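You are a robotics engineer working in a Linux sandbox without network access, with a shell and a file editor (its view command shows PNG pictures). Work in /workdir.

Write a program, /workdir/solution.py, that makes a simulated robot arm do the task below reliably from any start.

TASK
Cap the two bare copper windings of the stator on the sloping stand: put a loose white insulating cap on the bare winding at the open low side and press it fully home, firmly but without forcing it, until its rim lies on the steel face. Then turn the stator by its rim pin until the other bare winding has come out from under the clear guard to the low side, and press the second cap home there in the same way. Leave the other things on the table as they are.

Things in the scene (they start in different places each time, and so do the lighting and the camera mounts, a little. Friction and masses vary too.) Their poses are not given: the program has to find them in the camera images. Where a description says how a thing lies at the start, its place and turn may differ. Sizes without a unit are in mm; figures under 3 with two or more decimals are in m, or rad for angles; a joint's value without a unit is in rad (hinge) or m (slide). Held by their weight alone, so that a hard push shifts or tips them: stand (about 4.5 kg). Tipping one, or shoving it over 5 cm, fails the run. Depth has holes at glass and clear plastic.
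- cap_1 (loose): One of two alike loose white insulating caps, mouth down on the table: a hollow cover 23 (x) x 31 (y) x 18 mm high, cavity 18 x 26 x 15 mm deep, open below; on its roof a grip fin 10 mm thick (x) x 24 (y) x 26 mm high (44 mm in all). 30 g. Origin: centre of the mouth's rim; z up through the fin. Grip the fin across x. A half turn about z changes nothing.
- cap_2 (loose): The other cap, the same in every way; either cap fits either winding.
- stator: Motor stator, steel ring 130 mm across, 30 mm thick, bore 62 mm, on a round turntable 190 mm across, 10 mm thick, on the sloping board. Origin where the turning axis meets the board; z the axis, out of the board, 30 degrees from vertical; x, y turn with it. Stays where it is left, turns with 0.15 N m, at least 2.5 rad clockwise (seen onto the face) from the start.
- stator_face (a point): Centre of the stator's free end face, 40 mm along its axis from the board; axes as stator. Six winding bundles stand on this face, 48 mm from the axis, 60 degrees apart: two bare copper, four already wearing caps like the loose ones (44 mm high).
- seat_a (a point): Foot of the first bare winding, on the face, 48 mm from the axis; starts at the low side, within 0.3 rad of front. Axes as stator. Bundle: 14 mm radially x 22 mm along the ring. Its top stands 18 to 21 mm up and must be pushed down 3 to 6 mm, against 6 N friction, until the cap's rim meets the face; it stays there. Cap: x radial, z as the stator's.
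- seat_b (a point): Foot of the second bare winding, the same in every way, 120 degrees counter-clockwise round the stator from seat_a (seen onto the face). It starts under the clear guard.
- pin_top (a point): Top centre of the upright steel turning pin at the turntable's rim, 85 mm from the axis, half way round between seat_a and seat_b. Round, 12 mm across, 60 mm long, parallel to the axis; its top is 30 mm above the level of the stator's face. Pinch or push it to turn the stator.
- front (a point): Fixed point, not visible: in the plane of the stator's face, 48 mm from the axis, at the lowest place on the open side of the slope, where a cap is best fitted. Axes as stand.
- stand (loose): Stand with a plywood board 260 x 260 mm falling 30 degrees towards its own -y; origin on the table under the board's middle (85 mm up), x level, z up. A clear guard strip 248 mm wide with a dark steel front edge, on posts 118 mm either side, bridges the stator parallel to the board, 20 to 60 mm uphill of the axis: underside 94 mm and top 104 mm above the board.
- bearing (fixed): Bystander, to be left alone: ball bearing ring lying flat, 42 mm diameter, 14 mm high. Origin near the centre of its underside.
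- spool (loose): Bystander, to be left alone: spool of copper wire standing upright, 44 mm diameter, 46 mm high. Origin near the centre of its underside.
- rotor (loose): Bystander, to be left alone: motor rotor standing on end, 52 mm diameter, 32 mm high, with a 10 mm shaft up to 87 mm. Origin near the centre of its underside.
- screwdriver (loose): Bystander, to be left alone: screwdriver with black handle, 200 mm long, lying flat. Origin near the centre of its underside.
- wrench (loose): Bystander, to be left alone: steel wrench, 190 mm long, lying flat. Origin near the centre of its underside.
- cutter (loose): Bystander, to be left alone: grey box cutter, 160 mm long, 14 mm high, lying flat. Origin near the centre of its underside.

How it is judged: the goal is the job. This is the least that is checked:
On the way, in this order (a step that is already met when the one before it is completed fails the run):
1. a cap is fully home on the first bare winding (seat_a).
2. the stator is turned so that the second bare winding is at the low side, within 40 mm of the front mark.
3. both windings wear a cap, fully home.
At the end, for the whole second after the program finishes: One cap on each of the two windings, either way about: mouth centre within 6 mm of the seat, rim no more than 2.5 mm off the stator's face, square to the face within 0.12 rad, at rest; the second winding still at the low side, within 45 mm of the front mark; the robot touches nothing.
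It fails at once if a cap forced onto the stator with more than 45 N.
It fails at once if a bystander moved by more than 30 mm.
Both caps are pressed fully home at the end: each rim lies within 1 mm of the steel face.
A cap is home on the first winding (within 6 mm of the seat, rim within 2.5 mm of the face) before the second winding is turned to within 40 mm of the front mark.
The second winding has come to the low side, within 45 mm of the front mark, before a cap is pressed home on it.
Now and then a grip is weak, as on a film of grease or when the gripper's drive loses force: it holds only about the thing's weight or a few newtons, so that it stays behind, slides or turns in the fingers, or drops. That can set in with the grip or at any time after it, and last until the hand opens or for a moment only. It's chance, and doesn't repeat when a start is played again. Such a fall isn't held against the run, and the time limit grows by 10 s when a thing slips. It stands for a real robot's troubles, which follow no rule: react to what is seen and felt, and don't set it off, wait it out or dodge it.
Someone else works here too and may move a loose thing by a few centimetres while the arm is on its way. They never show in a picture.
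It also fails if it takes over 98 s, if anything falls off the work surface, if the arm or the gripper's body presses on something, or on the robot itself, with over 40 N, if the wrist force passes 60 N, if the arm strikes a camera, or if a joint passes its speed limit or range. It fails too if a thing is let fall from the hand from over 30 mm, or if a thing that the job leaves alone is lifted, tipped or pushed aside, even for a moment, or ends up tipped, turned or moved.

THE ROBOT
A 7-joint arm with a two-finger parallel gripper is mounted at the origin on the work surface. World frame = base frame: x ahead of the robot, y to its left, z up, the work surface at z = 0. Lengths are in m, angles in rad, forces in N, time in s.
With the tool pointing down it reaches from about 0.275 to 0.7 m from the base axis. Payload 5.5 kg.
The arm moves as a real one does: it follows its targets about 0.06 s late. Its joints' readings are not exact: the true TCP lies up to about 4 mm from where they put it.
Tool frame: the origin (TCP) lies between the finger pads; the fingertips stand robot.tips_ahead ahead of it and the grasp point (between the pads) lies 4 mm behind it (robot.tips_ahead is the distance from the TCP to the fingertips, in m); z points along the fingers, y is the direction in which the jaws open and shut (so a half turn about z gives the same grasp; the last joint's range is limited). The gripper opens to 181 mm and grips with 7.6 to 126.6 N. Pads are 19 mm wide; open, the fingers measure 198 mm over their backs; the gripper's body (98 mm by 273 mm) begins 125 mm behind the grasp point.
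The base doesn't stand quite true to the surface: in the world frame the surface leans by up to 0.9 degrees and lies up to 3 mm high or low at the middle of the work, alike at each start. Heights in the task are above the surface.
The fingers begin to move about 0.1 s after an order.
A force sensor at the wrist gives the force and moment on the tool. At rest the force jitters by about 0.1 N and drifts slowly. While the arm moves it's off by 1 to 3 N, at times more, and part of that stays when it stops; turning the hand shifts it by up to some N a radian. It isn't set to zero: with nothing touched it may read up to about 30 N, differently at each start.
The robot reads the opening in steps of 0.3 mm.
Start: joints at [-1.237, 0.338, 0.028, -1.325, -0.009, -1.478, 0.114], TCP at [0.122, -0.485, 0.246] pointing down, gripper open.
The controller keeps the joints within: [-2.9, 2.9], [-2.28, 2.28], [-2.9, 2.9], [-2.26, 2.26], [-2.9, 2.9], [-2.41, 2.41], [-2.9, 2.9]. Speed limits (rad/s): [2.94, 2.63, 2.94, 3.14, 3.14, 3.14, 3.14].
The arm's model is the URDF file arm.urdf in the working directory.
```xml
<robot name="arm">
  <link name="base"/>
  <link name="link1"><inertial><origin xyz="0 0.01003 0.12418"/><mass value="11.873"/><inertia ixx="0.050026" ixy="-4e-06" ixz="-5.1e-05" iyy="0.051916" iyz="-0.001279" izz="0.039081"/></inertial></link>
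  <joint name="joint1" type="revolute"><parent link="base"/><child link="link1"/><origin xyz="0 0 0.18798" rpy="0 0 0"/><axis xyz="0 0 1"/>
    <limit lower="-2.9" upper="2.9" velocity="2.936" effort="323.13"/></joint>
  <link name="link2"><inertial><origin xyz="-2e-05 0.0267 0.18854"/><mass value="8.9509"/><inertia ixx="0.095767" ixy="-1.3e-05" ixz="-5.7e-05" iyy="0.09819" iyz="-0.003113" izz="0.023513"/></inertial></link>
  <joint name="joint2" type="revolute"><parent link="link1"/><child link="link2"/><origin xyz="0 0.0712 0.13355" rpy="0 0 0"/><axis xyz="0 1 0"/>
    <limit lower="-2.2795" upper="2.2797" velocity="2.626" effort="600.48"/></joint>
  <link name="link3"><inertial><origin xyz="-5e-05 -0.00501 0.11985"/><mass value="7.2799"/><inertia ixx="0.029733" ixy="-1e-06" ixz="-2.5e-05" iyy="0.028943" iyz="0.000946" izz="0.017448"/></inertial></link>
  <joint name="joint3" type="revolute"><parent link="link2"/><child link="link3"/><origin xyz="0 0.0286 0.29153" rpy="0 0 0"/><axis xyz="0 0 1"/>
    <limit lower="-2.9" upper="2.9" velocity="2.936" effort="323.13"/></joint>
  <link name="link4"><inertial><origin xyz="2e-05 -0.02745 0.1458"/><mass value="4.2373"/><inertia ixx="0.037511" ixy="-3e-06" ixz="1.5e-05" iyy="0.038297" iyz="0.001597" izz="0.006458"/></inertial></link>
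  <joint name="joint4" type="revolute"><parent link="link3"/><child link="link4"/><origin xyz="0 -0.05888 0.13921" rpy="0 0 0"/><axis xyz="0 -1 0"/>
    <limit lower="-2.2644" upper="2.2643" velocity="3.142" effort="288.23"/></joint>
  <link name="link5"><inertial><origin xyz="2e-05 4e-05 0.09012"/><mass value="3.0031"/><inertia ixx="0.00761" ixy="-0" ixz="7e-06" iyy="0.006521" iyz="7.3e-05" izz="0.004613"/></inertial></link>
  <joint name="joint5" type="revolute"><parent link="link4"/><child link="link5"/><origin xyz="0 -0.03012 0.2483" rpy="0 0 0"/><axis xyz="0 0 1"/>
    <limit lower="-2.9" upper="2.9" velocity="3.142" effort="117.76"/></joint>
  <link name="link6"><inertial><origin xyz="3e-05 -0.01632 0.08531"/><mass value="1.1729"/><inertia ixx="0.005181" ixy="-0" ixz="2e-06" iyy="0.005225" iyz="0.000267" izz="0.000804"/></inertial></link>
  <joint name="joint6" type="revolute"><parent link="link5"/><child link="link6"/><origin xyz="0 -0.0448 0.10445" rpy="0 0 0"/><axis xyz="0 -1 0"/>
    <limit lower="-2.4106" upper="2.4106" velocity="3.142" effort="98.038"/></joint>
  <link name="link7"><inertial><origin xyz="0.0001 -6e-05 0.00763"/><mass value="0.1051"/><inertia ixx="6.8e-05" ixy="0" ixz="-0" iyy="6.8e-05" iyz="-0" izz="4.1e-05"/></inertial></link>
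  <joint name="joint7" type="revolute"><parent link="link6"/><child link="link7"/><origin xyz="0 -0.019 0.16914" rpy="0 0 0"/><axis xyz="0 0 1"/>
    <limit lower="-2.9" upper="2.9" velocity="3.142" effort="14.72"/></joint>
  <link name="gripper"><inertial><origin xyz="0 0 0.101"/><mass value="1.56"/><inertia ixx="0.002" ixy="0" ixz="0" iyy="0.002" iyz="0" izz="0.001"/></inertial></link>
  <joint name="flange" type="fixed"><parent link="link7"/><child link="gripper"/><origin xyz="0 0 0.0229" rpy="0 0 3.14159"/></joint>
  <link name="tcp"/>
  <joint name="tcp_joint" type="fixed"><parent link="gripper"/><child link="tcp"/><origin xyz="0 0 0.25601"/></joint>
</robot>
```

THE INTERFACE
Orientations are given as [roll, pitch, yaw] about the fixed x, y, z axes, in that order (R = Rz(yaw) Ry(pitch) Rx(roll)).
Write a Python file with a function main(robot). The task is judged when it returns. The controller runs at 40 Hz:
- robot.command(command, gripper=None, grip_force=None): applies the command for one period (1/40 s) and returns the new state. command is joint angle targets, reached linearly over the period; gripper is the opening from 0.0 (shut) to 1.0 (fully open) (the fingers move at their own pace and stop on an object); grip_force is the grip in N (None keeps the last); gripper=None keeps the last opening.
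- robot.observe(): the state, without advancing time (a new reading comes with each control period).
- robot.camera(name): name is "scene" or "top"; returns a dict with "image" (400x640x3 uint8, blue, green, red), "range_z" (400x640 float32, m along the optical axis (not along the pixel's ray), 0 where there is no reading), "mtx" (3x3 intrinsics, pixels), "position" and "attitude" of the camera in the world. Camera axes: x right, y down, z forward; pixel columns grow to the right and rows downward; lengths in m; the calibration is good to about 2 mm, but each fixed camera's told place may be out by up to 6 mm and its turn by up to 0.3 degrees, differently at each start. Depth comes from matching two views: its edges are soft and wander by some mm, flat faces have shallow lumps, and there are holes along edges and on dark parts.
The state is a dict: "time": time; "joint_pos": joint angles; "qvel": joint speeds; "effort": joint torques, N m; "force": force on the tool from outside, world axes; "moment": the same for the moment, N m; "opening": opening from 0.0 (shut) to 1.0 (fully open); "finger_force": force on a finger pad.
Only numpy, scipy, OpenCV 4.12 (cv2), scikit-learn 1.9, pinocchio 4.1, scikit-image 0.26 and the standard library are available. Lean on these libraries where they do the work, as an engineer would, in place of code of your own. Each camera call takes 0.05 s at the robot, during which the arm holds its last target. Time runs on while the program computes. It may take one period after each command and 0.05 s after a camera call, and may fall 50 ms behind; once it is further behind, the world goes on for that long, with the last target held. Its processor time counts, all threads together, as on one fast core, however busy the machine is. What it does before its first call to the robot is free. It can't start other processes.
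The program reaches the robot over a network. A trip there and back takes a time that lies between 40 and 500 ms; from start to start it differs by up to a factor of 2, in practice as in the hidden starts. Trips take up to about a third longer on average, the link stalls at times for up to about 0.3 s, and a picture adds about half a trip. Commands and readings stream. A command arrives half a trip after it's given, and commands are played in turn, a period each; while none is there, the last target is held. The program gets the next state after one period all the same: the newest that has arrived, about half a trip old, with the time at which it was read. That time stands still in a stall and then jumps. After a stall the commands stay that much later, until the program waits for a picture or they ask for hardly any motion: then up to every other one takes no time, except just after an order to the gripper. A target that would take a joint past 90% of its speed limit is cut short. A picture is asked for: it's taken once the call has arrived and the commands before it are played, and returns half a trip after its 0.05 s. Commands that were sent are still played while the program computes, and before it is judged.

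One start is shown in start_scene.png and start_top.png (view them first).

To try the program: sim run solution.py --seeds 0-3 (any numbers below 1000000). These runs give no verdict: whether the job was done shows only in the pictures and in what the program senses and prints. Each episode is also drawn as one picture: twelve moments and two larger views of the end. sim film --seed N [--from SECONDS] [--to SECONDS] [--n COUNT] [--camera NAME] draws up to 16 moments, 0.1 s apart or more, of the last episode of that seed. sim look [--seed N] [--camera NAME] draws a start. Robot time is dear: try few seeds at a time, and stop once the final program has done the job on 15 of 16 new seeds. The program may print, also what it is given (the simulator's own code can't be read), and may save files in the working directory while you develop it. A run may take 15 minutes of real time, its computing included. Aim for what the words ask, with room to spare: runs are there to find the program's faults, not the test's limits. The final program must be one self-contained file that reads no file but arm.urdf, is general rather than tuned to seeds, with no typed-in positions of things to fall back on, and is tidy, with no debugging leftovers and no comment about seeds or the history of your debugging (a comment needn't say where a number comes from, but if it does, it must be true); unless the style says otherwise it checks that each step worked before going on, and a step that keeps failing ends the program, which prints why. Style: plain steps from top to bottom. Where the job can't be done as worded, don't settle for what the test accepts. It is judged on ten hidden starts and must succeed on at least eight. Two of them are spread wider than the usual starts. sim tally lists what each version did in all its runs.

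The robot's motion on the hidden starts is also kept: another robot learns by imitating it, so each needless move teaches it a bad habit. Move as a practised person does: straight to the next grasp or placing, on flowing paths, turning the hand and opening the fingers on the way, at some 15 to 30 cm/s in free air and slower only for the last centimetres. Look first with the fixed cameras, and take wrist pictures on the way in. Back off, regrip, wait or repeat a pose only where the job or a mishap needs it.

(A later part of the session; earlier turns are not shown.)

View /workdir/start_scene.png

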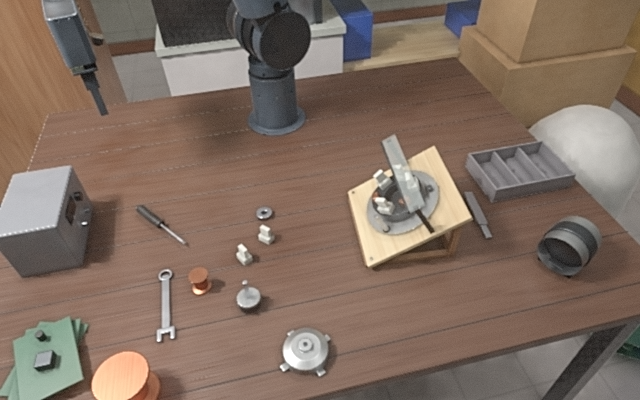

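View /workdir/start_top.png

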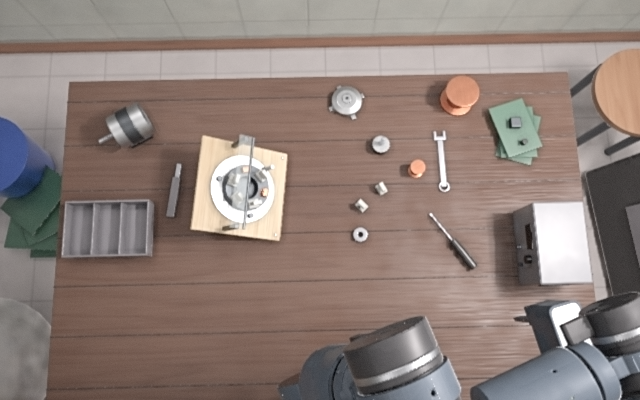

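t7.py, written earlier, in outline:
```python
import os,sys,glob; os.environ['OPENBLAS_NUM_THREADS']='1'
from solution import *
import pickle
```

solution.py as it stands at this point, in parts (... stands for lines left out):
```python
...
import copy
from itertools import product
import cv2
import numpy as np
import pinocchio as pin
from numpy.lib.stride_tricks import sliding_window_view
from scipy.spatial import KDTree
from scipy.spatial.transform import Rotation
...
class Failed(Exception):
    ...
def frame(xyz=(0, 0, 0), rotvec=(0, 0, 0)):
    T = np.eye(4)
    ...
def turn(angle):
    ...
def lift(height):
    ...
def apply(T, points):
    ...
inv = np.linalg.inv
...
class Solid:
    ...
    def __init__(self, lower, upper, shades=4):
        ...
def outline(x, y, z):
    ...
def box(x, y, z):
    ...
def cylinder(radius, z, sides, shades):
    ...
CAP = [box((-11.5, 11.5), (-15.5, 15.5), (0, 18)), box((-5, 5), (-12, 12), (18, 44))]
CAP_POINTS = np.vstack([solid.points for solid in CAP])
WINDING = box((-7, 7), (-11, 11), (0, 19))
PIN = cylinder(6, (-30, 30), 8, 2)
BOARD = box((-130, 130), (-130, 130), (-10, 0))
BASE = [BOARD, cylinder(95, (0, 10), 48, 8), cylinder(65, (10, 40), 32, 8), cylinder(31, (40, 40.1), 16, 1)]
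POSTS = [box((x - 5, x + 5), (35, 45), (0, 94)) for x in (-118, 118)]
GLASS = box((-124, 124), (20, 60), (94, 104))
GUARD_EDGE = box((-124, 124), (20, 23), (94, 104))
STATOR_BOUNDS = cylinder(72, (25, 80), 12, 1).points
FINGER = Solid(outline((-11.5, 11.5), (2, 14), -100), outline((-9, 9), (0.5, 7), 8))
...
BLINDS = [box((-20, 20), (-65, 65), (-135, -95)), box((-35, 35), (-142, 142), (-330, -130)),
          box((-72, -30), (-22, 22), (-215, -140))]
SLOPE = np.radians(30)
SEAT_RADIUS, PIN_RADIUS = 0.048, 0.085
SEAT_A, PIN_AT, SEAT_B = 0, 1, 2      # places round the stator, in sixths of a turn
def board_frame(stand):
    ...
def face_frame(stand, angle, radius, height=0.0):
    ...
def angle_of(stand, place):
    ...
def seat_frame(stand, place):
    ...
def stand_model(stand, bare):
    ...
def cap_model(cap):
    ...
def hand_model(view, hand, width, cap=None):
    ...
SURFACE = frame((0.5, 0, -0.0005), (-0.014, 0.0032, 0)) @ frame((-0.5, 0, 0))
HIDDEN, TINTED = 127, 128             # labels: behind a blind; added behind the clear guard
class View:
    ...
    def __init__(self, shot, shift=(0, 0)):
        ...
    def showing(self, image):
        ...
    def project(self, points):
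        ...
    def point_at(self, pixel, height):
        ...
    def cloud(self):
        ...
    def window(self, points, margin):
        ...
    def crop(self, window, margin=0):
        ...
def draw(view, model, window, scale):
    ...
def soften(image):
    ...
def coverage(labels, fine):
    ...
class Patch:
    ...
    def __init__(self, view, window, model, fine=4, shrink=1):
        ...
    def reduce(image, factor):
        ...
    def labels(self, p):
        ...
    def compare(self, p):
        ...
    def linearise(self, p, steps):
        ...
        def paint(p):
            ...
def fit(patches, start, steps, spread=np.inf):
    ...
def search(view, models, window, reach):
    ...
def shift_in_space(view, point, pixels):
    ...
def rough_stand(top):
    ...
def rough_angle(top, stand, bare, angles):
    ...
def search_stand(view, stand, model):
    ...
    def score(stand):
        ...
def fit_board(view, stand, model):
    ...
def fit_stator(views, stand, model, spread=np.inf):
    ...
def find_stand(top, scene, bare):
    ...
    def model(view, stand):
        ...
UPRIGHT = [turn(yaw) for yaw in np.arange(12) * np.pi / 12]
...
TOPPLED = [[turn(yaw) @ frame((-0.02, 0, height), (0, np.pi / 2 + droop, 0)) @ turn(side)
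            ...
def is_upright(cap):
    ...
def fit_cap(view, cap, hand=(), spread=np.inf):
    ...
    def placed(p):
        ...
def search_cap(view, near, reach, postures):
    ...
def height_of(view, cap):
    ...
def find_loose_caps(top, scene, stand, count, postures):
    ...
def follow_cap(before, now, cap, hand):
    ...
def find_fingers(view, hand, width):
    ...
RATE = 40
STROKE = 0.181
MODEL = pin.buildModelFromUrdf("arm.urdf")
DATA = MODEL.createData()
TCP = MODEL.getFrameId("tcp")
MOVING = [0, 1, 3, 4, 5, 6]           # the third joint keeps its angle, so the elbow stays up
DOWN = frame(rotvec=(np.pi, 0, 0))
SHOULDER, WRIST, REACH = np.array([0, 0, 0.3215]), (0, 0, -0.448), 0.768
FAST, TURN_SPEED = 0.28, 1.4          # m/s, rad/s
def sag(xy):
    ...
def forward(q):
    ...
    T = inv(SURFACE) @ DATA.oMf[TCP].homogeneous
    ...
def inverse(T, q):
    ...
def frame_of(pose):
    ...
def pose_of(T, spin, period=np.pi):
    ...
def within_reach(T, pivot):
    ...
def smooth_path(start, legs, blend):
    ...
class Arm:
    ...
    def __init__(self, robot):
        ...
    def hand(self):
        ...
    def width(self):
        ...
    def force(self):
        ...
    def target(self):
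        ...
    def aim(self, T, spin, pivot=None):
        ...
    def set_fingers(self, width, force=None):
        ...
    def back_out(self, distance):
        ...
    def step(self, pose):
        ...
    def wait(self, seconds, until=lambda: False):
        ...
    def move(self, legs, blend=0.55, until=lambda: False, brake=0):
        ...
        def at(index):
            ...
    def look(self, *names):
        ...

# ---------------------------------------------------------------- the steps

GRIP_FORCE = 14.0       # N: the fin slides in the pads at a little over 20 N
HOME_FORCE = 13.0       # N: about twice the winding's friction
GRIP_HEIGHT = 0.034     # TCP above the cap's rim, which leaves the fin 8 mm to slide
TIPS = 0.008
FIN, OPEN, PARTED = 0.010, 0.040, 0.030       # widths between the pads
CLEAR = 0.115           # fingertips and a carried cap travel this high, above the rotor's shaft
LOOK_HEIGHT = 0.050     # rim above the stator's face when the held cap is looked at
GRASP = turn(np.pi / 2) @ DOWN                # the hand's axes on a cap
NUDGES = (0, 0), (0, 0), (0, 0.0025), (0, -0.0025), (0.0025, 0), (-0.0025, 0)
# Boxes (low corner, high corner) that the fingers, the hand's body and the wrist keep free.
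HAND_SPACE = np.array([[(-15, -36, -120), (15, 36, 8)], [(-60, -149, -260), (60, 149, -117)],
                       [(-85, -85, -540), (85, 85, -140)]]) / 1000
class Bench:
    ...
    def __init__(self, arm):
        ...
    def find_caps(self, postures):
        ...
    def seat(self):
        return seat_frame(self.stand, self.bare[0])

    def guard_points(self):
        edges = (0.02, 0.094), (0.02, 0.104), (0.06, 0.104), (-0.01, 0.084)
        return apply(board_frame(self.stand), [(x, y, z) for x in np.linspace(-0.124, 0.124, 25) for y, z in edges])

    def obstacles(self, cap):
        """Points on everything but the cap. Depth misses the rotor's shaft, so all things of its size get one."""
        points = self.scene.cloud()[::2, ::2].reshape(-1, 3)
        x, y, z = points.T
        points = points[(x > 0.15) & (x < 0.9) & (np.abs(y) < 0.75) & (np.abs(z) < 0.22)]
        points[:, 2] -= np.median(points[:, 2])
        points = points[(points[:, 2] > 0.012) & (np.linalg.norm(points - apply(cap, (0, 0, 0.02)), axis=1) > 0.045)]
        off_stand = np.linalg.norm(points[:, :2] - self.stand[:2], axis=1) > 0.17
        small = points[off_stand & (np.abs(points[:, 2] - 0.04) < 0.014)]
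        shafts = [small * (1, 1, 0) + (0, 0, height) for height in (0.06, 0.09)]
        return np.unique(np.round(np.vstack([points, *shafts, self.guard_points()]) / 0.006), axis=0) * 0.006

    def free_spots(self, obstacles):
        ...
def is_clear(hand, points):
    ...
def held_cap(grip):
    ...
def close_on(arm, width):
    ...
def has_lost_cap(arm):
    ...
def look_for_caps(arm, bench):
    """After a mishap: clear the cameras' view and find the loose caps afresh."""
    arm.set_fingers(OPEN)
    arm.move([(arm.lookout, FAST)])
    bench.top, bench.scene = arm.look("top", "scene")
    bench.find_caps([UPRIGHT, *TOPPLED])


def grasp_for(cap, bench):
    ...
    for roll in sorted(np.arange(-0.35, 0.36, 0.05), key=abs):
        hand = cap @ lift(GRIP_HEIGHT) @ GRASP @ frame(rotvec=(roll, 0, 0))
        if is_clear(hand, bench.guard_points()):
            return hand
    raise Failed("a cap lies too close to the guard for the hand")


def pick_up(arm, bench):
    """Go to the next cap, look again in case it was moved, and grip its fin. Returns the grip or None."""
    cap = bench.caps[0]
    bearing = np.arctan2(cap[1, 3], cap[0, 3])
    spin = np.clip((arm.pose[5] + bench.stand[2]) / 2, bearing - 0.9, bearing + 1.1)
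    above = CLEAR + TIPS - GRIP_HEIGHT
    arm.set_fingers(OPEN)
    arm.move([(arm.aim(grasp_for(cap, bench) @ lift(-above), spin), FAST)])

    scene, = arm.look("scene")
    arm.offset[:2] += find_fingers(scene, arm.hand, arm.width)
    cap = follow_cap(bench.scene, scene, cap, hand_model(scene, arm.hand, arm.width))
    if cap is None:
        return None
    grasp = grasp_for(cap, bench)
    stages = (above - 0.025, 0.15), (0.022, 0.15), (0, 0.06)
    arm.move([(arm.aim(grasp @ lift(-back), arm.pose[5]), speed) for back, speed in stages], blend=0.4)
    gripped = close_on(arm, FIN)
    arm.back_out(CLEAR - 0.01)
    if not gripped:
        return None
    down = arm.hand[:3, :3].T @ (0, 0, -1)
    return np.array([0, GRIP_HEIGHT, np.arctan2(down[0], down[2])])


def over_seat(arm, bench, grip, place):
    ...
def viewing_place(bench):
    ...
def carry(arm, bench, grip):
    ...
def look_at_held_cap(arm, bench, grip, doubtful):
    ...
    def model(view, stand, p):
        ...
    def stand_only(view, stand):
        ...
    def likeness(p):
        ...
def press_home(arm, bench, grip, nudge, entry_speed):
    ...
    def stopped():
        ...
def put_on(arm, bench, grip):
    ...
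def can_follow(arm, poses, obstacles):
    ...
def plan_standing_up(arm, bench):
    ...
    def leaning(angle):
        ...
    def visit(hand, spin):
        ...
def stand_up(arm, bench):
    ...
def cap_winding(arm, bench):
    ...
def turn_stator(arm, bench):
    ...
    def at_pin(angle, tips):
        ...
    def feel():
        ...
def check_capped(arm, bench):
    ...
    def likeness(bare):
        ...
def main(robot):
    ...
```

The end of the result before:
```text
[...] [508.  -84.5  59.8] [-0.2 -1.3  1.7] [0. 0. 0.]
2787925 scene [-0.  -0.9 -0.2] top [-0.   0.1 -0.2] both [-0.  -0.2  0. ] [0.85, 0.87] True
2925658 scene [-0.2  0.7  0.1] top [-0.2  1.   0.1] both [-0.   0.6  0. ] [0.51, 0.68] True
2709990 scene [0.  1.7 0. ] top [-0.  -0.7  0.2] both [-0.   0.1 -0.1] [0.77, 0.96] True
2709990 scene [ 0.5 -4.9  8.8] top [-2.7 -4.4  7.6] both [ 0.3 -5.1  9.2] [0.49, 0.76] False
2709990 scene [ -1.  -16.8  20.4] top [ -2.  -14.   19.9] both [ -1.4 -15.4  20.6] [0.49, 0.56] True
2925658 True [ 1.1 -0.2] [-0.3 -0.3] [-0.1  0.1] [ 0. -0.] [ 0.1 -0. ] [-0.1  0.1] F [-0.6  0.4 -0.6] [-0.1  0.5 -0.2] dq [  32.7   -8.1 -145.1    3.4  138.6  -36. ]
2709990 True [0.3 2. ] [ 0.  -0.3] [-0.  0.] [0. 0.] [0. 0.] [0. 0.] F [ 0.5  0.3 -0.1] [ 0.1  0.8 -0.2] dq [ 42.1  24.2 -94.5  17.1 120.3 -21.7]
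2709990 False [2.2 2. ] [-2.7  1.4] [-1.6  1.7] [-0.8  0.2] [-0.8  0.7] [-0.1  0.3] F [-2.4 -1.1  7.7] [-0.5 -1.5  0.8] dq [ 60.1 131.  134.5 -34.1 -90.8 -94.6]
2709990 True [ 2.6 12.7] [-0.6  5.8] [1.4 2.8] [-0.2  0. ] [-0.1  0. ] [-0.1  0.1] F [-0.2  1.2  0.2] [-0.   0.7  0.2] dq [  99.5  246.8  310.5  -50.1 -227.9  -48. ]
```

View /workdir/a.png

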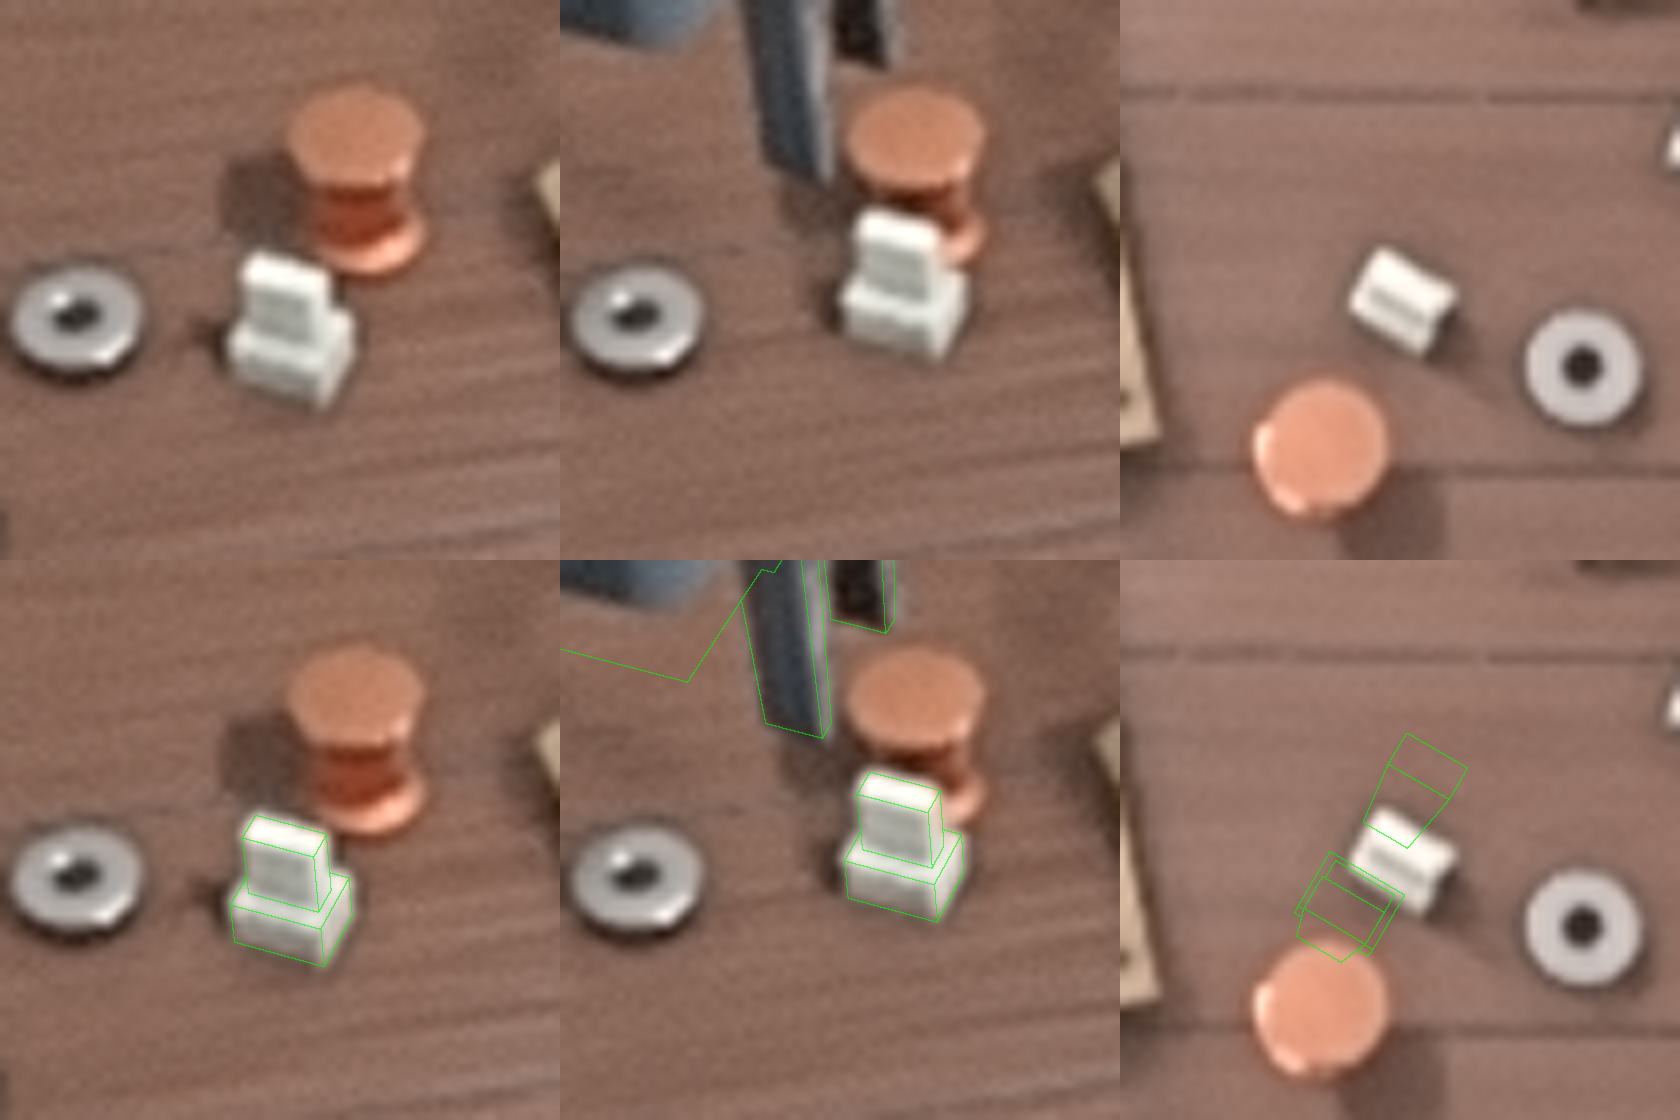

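```bash
cd /workdir && cat > t24.py <<'E'
from t7 import *
def side(view,old,cap):
    P=view.cloud().reshape(-1,3);P=P[np.linalg.norm(P[:,:2]-cap[:2,3],axis=1)<.12];P[:,2]-=np.median(P[:,2])
    P=P[(P[:,2]>.022)&(P[:,2]<.12)]
    o=apply(inv(old),P);P=P[np.hypot(o[:,0],o[:,1])>.026]
    L=apply(inv(cap),P);d=np.abs(L[np.abs(L[:,1])<.014,0]);return np.min(d,initial=.1),L
ims=[]
for f in sorted(glob.glob('data/r_*.pkl'),key=os.path.getmtime):
    LOG,PICS,EV=pickle.load(open(f,'rb'))
    if not EV or 'caps' not in EV[0]: continue
    sh=EV[0]['shifts'];b=View(PICS[1][1],sh['scene']);top=View(PICS[0][1],sh['top'])
    if any(e['name']=='look_for_caps' for e in EV): continue
    for j,e in enumerate(EV):
        if e['name']!='pick_up':continue
        old=e['caps'][0];n=View(PICS[e['p0']][1],sh['scene']);c=follow_cap(b,n,old,[])
        if c is None: continue
        r=[side(v,old,c) for v in (top,b)]
        nx=EV[j+1] if j+1<len(EV) else {}
        print(f[7:14],'moved %.0f'%(np.linalg.norm(c[:2,3]-old[:2,3])*1e3),'top %.0f scene %.0f'%(r[0][0]*1e3,r[1][0]*1e3),'slide %.1f'%(nx['ret'][0]*1e3) if nx.get('name')=='look_at_held_cap' else '')
        if min(r[0][0],r[1][0])<.045 or f[7:14]=='2925658':
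            w=(*(top.project(c[:3,3]+[0,0,.03]).astype(int)-35),70,70);im=overlay(top,cap_model(c),w,5)
            for (d,L),col in zip(r,((255,0,0),(0,0,255))):
                for u,v in (top.project(apply(c,L))-w[:2]+.5)*5: cv2.circle(im,(int(u),int(v)),1,col,-1)
            ims.append(im)
ims+=[ims[0]*0]*(-len(ims)%5)
cv2.imwrite('a.png',np.vstack([np.hstack(ims[i:i+5]) for i in range(0,len(ims),5)]))
E
python t24.py
```

View /workdir/a.png

```text
2505119 moved 0 top 100 scene 100 slide -0.5
2505119 moved 0 top 100 scene 100 slide 0.2
2897950 moved 0 top 50 scene 27 
2897950 moved 5 top 51 scene 31 slide 0.6
2897950 moved 32 top 50 scene 39 slide -1.7
2924562 moved 0 top 100 scene 100 slide 0.8
2924562 moved 25 top 90 scene 25 slide -1.0
2657036 moved 16 top 100 scene 72 slide -1.0
2657036 moved 0 top 52 scene 60 slide -1.5
2739525 moved 0 top 74 scene 75 slide -1.9
2739525 moved 0 top 100 scene 25 slide 0.8
2948709 moved 0 top 100 scene 100 slide 0.2
2948709 moved 0 top 100 scene 100 slide -0.9
2965470 moved 33 top 100 scene 100 slide -4.8
2965470 moved 0 top 100 scene 100 slide -0.2
2649079 moved 26 top 71 scene 73 slide -2.6
2649079 moved 0 top 92 scene 88 slide -0.6
2873365 moved 0 top 100 scene 100 slide -0.6
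2873365 moved 0 top 100 scene 100 slide 0.7
2953963 moved 0 top 100 scene 100 slide 1.8
2953963 moved 0 top 85 scene 71 
2953963 moved 6 top 86 scene 76 slide 2.5
2808819 moved 23 top 100 scene 100 slide -2.6
2808819 moved 0 top 100 scene 100 slide -0.4
2787925 moved 0 top 100 scene 100 slide -2.4
2787925 moved 0 top 60 scene 51 slide -2.9
2925658 moved 0 top 100 scene 45 slide -0.6
2925658 moved 25 top 17 scene 28 
2709990 moved 0 top 100 scene 100 slide 1.8
2709990 moved 0 top 100 scene 100 slide 4.0
```

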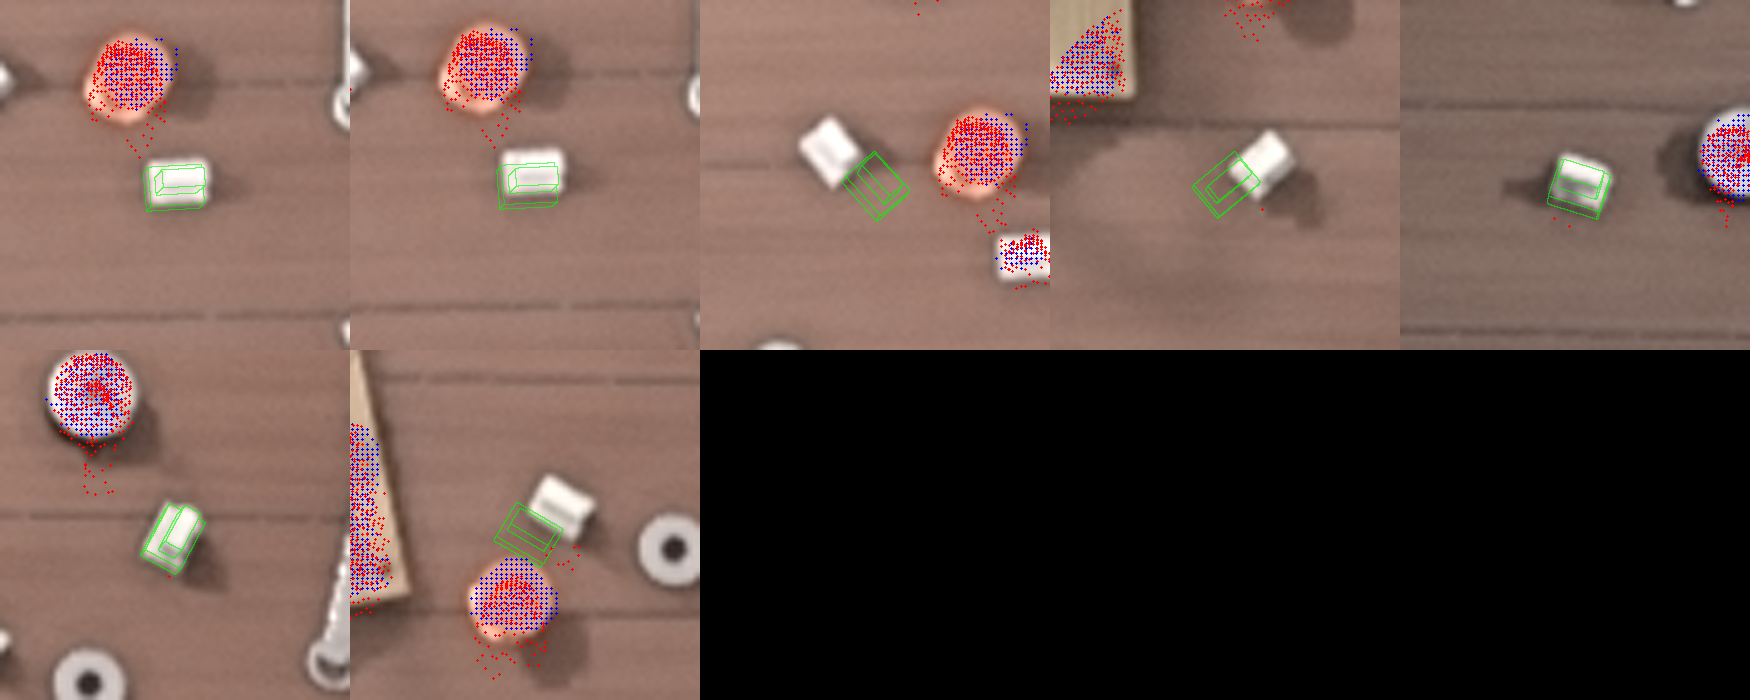

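```bash
cd /workdir && python - <<'E'
s=open('solution.py').read()
def rep(a,b):
    global s
    assert s.count(a)==1,a
    s=s.replace(a,b)
rep('''FIN, OPEN, PARTED = 0.010, 0.040, 0.030       # widths between the pads
''','''FIN, NARROW, PARTED, OPEN = 0.010, 0.020, 0.030, 0.040        # widths between the pads
''')
rep('''    def obstacles(self, cap):
''','''    def neighbours(self):
        """Points on the things round the next cap, from the top camera's depth."""
        points = self.top.cloud().reshape(-1, 3)
        distance = np.linalg.norm(points[:, :2] - self.caps[0][:2, 3], axis=1)
        points = points[(distance > 0.026) & (distance < 0.12) & (points[:, 2] < 0.15)]
        return points - (0, 0, np.percentile(points[:, 2], 30))

    def obstacles(self, cap):
''')
rep('''    arm.set_fingers(OPEN)
    arm.move([(arm.lookout, FAST)])
''','''    arm.move([(arm.lookout, FAST)])
''')
rep('''def pick_up(arm, bench):
''','''def opening_for(cap, neighbours):
    """An opening that puts the fingers about midway between the fin and the nearest tall thing beside it."""
    x, y, z = apply(inv(cap), neighbours).T
    return max(np.abs(x[(np.abs(y) < 0.014) & (z > 0.022)]).min(initial=OPEN), NARROW)


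def pick_up(arm, bench):
''')
rep('''    cap = follow_cap(bench.scene, scene, cap, hand_model(scene, arm.hand, arm.width))
    if cap is None:
        return None
    grasp = grasp_for(cap, bench)
''','''    cap, *others = (follow_cap(bench.scene, scene, seen, hand_model(scene, arm.hand, arm.width)) for seen in bench.caps)
    if cap is None:
        return None
    on_others = [apply(other, CAP_POINTS) for other in others if other is not None]
    opening = opening_for(cap, np.vstack([bench.neighbours(), *on_others]))
    arm.set_fingers(opening)
    grasp = grasp_for(cap, bench)
''')
rep('''    if not gripped:
        return None
''','''    if not gripped:
        arm.set_fingers(opening)
        return None
''')
open('solution.py','w').write(s)
E
awk 'length>120{print FNR": "length}' solution.py
cat > t25.py <<'E'
from t7 import *
import time
for f in sorted(glob.glob('data/r_*.pkl'),key=os.path.getmtime):
    LOG,PICS,EV=pickle.load(open(f,'rb'))
    if not EV or 'caps' not in EV[0] or any(e['name']=='look_for_caps' for e in EV): continue
    sh=EV[0]['shifts'];b=Bench.__new__(Bench);b.scene=View(PICS[1][1],sh['scene']);b.top=View(PICS[0][1],sh['top'])
    for e in EV:
        if e['name']!='pick_up':continue
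        b.caps=e['caps'];n=View(PICS[e['p0']][1],sh['scene']);st=PICS[e['p0']][2];H=hand_model(n,frame(e['offset'])@forward(st['joint_pos']),.04)
        c,*o=[follow_cap(b.scene,n,x,H) for x in b.caps];t=time.time();N=b.neighbours()
        if c is not None: print(f[7:14],round(opening_for(c,np.vstack([N]+[apply(x,CAP_POINTS) for x in o if x is not None]))*1e3),[x is None for x in o],'%.3f'%(time.time()-t),end=' | ')
E
python t25.py; echo; sim run solution.py --seeds 215
```

```text
2505119 40 [False] 0.051 | 2505119 40 [] 0.033 | 2897950 40 [False] 0.041 | 2897950 40 [False] 0.032 | 2897950 40 [] 0.027 | 2924562 40 [False] 0.028 | 2924562 40 [] 0.025 | 2657036 40 [False] 0.026 | 2657036 40 [] 0.032 | 2739525 40 [False] 0.032 | 2739525 40 [] 0.032 | 2948709 40 [False] 0.029 | 2948709 40 [] 0.032 | 2965470 40 [False] 0.029 | 2965470 40 [] 0.027 | 2649079 40 [False] 0.029 | 2649079 40 [] 0.031 | 2873365 40 [False] 0.025 | 2873365 40 [] 0.025 | 2953963 40 [False] 0.032 | 2953963 40 [] 0.031 | 2953963 40 [] 0.031 | 2808819 40 [False] 0.027 | 2808819 40 [] 0.030 | 2787925 40 [False] 0.033 | 2787925 40 [] 0.027 | 2925658 40 [False] 0.021 | 2925658 20 [] 0.017 | 2709990 40 [False] 0.026 | 2709990 40 [] 0.030 | 
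seed 215: ran (29.05 s, 0.82 s of it while the program computed)
  peaks (forces smoothed over 0.04 s; joint_speed as a share of its limit): {'wrist_N': 23.62, 'joint_speed': 0.49}; upsets: ['cap_1 was moved 25 mm at 2.7 s']
  printed:
    Both windings are capped.
seed 215 drawn, picture: /workdir/pics/film_117_215.png
1 run
```

```bash
cd /workdir && sim run solution.py --seeds 217-222
```

```text
seed 217: ran (28.7 s, 0.77 s of it while the program computed)
  peaks (forces smoothed over 0.04 s; joint_speed as a share of its limit): {'wrist_N': 33.03, 'joint_speed': 0.53}
  printed:
    Both windings are capped.
seed 218: ran (32.01 s, 0.7 s of it while the program computed)
  peaks (forces smoothed over 0.04 s; joint_speed as a share of its limit): {'wrist_N': 30.78, 'joint_speed': 0.49}; upsets: ['cap_1 was moved 30 mm at 2.3 s']
  printed:
    The cap slipped out of the fingers.
    Both windings are capped.
seed 219: ran (28.59 s, 0.75 s of it while the program computed)
  peaks (forces smoothed over 0.04 s; joint_speed as a share of its limit): {'wrist_N': 29.63, 'joint_speed': 0.49}; upsets: ['cap_1 was moved 19 mm at 2.5 s']
  printed:
    Both windings are capped.
seed 220: ran (32.67 s, 0.93 s of it while the program computed)
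  peaks (forces smoothed over 0.04 s; joint_speed as a share of its limit): {'wrist_N': 23.33, 'joint_speed': 0.51}
  printed:
    Both windings are capped.
seed 221: ran (30.8 s, 0.86 s of it while the program computed)
  peaks (forces smoothed over 0.04 s; joint_speed as a share of its limit): {'wrist_N': 31.47, 'joint_speed': 0.5}; upsets: ['cap_1 was moved 17 mm at 2.1 s']
  printed:
    Both windings are capped.
seed 222: ran (28.55 s, 0.7 s of it while the program computed)
  peaks (forces smoothed over 0.04 s; joint_speed as a share of its limit): {'wrist_N': 30.97, 'joint_speed': 0.51}; upsets: ['cap_1 was moved 31 mm at 16.6 s']
  printed:
    Both windings are capped.
seed 217 drawn, picture: /workdir/pics/film_123_217.png
seed 218 drawn, picture: /workdir/pics/film_123_218.png
seed 219 drawn, picture: /workdir/pics/film_123_219.png
seed 220 drawn, picture: /workdir/pics/film_123_220.png
seed 221 drawn, picture: /workdir/pics/film_123_221.png
seed 222 drawn, picture: /workdir/pics/film_123_222.png
6 run
```

```bash
cd /workdir && sim run solution.py --seeds 223-227
```

```text
seed 223: ran (28.61 s, 0.69 s of it while the program computed)
  peaks (forces smoothed over 0.04 s; joint_speed as a share of its limit): {'wrist_N': 31.29, 'joint_speed': 0.5}; upsets: ['cap_1 was moved 23 mm at 2.3 s']
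  printed:
    Both windings are capped.
seed 224: ran (33.95 s, 1.1 s of it while the program computed)
  peaks (forces smoothed over 0.04 s; joint_speed as a share of its limit): {'wrist_N': 29.06, 'joint_speed': 0.48}
  printed:
    The cap caught on the winding; trying again.
    Both windings are capped.
seed 225: ran (28.95 s, 1.08 s of it while the program computed)
  peaks (forces smoothed over 0.04 s; joint_speed as a share of its limit): {'wrist_N': 29.0, 'joint_speed': 0.48}; upsets: ['cap_1 was moved 20 mm at 2.4 s']
  printed:
    Both windings are capped.
seed 226: ran (37.24 s, 1.57 s of it while the program computed)
  peaks (forces smoothed over 0.04 s; joint_speed as a share of its limit): {'wrist_N': 29.56, 'joint_speed': 0.6}; upsets: ['cap_1 was moved 32 mm at 2.2 s']
  printed:
    The cap caught on the winding; trying again.
    The cap caught on the winding; trying again.
    Both windings are capped.
seed 227: ran (30.27 s, 0.88 s of it while the program computed)
  peaks (forces smoothed over 0.04 s; joint_speed as a share of its limit): {'wrist_N': 29.84, 'joint_speed': 0.52}; upsets: ['cap_1 was moved 24 mm at 4.2 s']
  printed:
    Both windings are capped.
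seed 223 drawn, picture: /workdir/pics/film_128_223.png
seed 224 drawn, picture: /workdir/pics/film_128_224.png
seed 225 drawn, picture: /workdir/pics/film_128_225.png
seed 226 drawn, picture: /workdir/pics/film_128_226.png
seed 227 drawn, picture: /workdir/pics/film_128_227.png
5 run
```

```bash
cd /workdir && sim run solution.py --seeds 228-232
```

```text
seed 228: ran (33.02 s, 1.24 s of it while the program computed)
  peaks (forces smoothed over 0.04 s; joint_speed as a share of its limit): {'wrist_N': 29.92, 'joint_speed': 0.5}
  printed:
    The cap caught on the winding; trying again.
    Both windings are capped.
seed 229: ran (28.53 s, 0.78 s of it while the program computed)
  peaks (forces smoothed over 0.04 s; joint_speed as a share of its limit): {'wrist_N': 28.97, 'joint_speed': 0.52}
  printed:
    Both windings are capped.
seed 230: ran (36.58 s, 0.8 s of it while the program computed)
  peaks (forces smoothed over 0.04 s; joint_speed as a share of its limit): {'wrist_N': 31.78, 'joint_speed': 0.49}
  printed:
    The cap slipped out of the fingers.
    The cap slipped out of the fingers.
    Both windings are capped.
seed 231: ran (30.25 s, 0.93 s of it while the program computed)
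  peaks (forces smoothed over 0.04 s; joint_speed as a share of its limit): {'wrist_N': 27.95, 'joint_speed': 0.5}; upsets: ['cap_1 was moved 26 mm at 2.5 s']
  printed:
    Both windings are capped.
seed 232: ran (27.91 s, 0.68 s of it while the program computed)
  peaks (forces smoothed over 0.04 s; joint_speed as a share of its limit): {'wrist_N': 28.82, 'joint_speed': 0.48}
  printed:
    Both windings are capped.
seed 228 drawn, picture: /workdir/pics/film_133_228.png
seed 229 drawn, picture: /workdir/pics/film_133_229.png
seed 230 drawn, picture: /workdir/pics/film_133_230.png
seed 231 drawn, picture: /workdir/pics/film_133_231.png
seed 232 drawn, picture: /workdir/pics/film_133_232.png
5 run
```

```bash
cd /workdir && python - <<'E'
import cv2,glob,numpy as np
T=[]
for s in range(217,233):
    f=sorted(glob.glob(f'pics/film_1[23]*_{s}.png'))[-1];im=cv2.imread(f)
    c=cv2.resize(im[790:1030,780:1080],None,fx=1.6,fy=1.6,interpolation=cv2.INTER_CUBIC);cv2.putText(c,str(s),(5,22),0,.8,(0,255,255),2);T.append(c)
cv2.imwrite('a.png',np.vstack([np.hstack(T[i:i+4]) for i in range(0,16,4)]))
E
sim tally | tail -14; grep -n "open(\|seed\|DBG" solution.py; python - <<'E'
import ast,re
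s=open('/workdir/solution.py').read()
names=[n.name for n in ast.walk(ast.parse(s)) if isinstance(n,(ast.FunctionDef,ast.ClassDef))]+re.findall(r'\b[A-Z][A-Z_]{2,}\b',s)
print([n for n in set(names) if len(re.findall(r'\b'+n+r'\b',s))<2])
E
```

View /workdir/a.png

```text
versions 1-5: 22 runs
version 6, dev.py: 10 runs, on seeds 2-11; peak wrist force 29 N, highest fall 0 mm, largest shift of a thing to be left alone 0 mm
version 7, dev.py: 6 runs, on seeds 3,7-8,12-14; peak wrist force 30 N, highest fall 0 mm, largest shift of a thing to be left alone 0 mm
version 8, cap.py: 40 runs, on seeds 100-139; peak wrist force 0 N, highest fall 0 mm, largest shift of a thing to be left alone 0 mm
version 9, dev.py: 3 runs, on seeds 8,12,14; peak wrist force 29 N, highest fall 0 mm, largest shift of a thing to be left alone 0 mm
version 10, dev2.py: 3 runs, on seeds 0,5-6; peak wrist force 71 N, highest fall 65 mm, largest shift of a thing to be left alone 0 mm
version 11, dev.py: 3 runs, on seeds 15-17; peak wrist force 30 N, highest fall 0 mm, largest shift of a thing to be left alone 0 mm
version 12, dev.py: 5 runs, on seeds 15,18-20,203; peak wrist force 38 N, highest fall 0 mm, largest shift of a thing to be left alone 0 mm
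version 13, dev2.py: 2 runs, on seeds 0,5; peak wrist force 29 N, highest fall 74 mm, largest shift of a thing to be left alone 0 mm
version 14, solution.py: 6 runs, on seeds 200-205; peak wrist force 31 N, highest fall 0 mm, largest shift of a thing to be left alone 0 mm
version 15, dev.py: 5 runs, on seeds 203,208,211-212,215; peak wrist force 71 N, highest fall 1 mm, largest shift of a thing to be left alone 2 mm
version 16, solution.py: 11 runs, on seeds 206-216; peak wrist force 80 N, highest fall 1 mm, largest shift of a thing to be left alone 2 mm
version 17, solution.py as it stands: 17 runs, on seeds 215,217-232; peak wrist force 33 N, highest fall 0 mm, largest shift of a thing to be left alone 0 mm
['INTER_AREA', 'LUT', 'main', 'TM_CCOEFF_NORMED', 'LOCAL_WORLD_ALIGNED']
```

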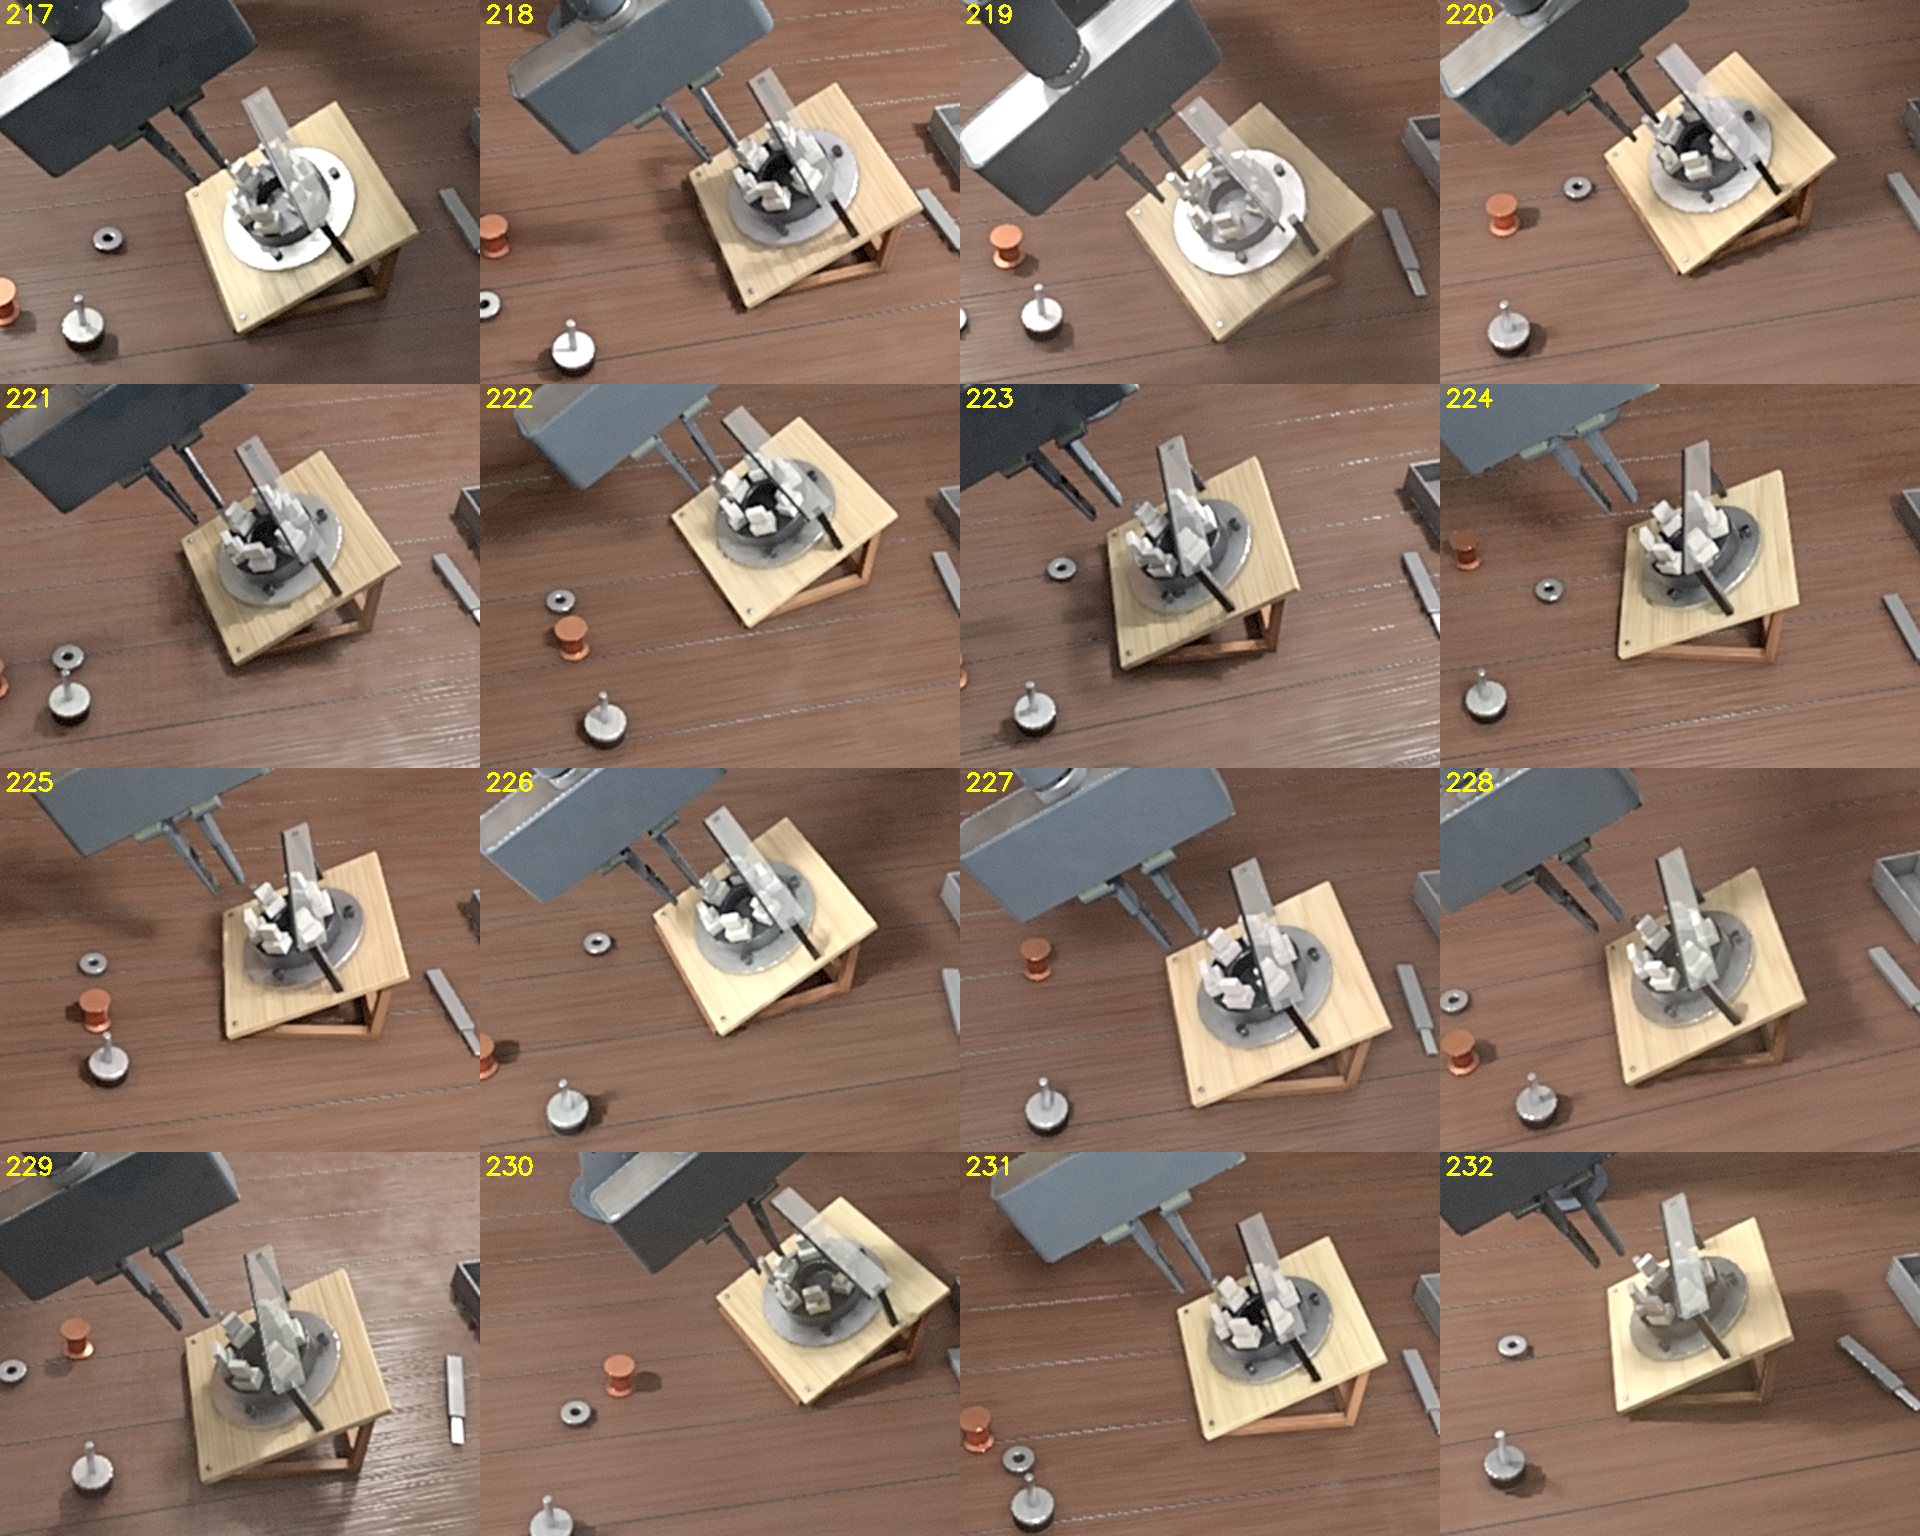

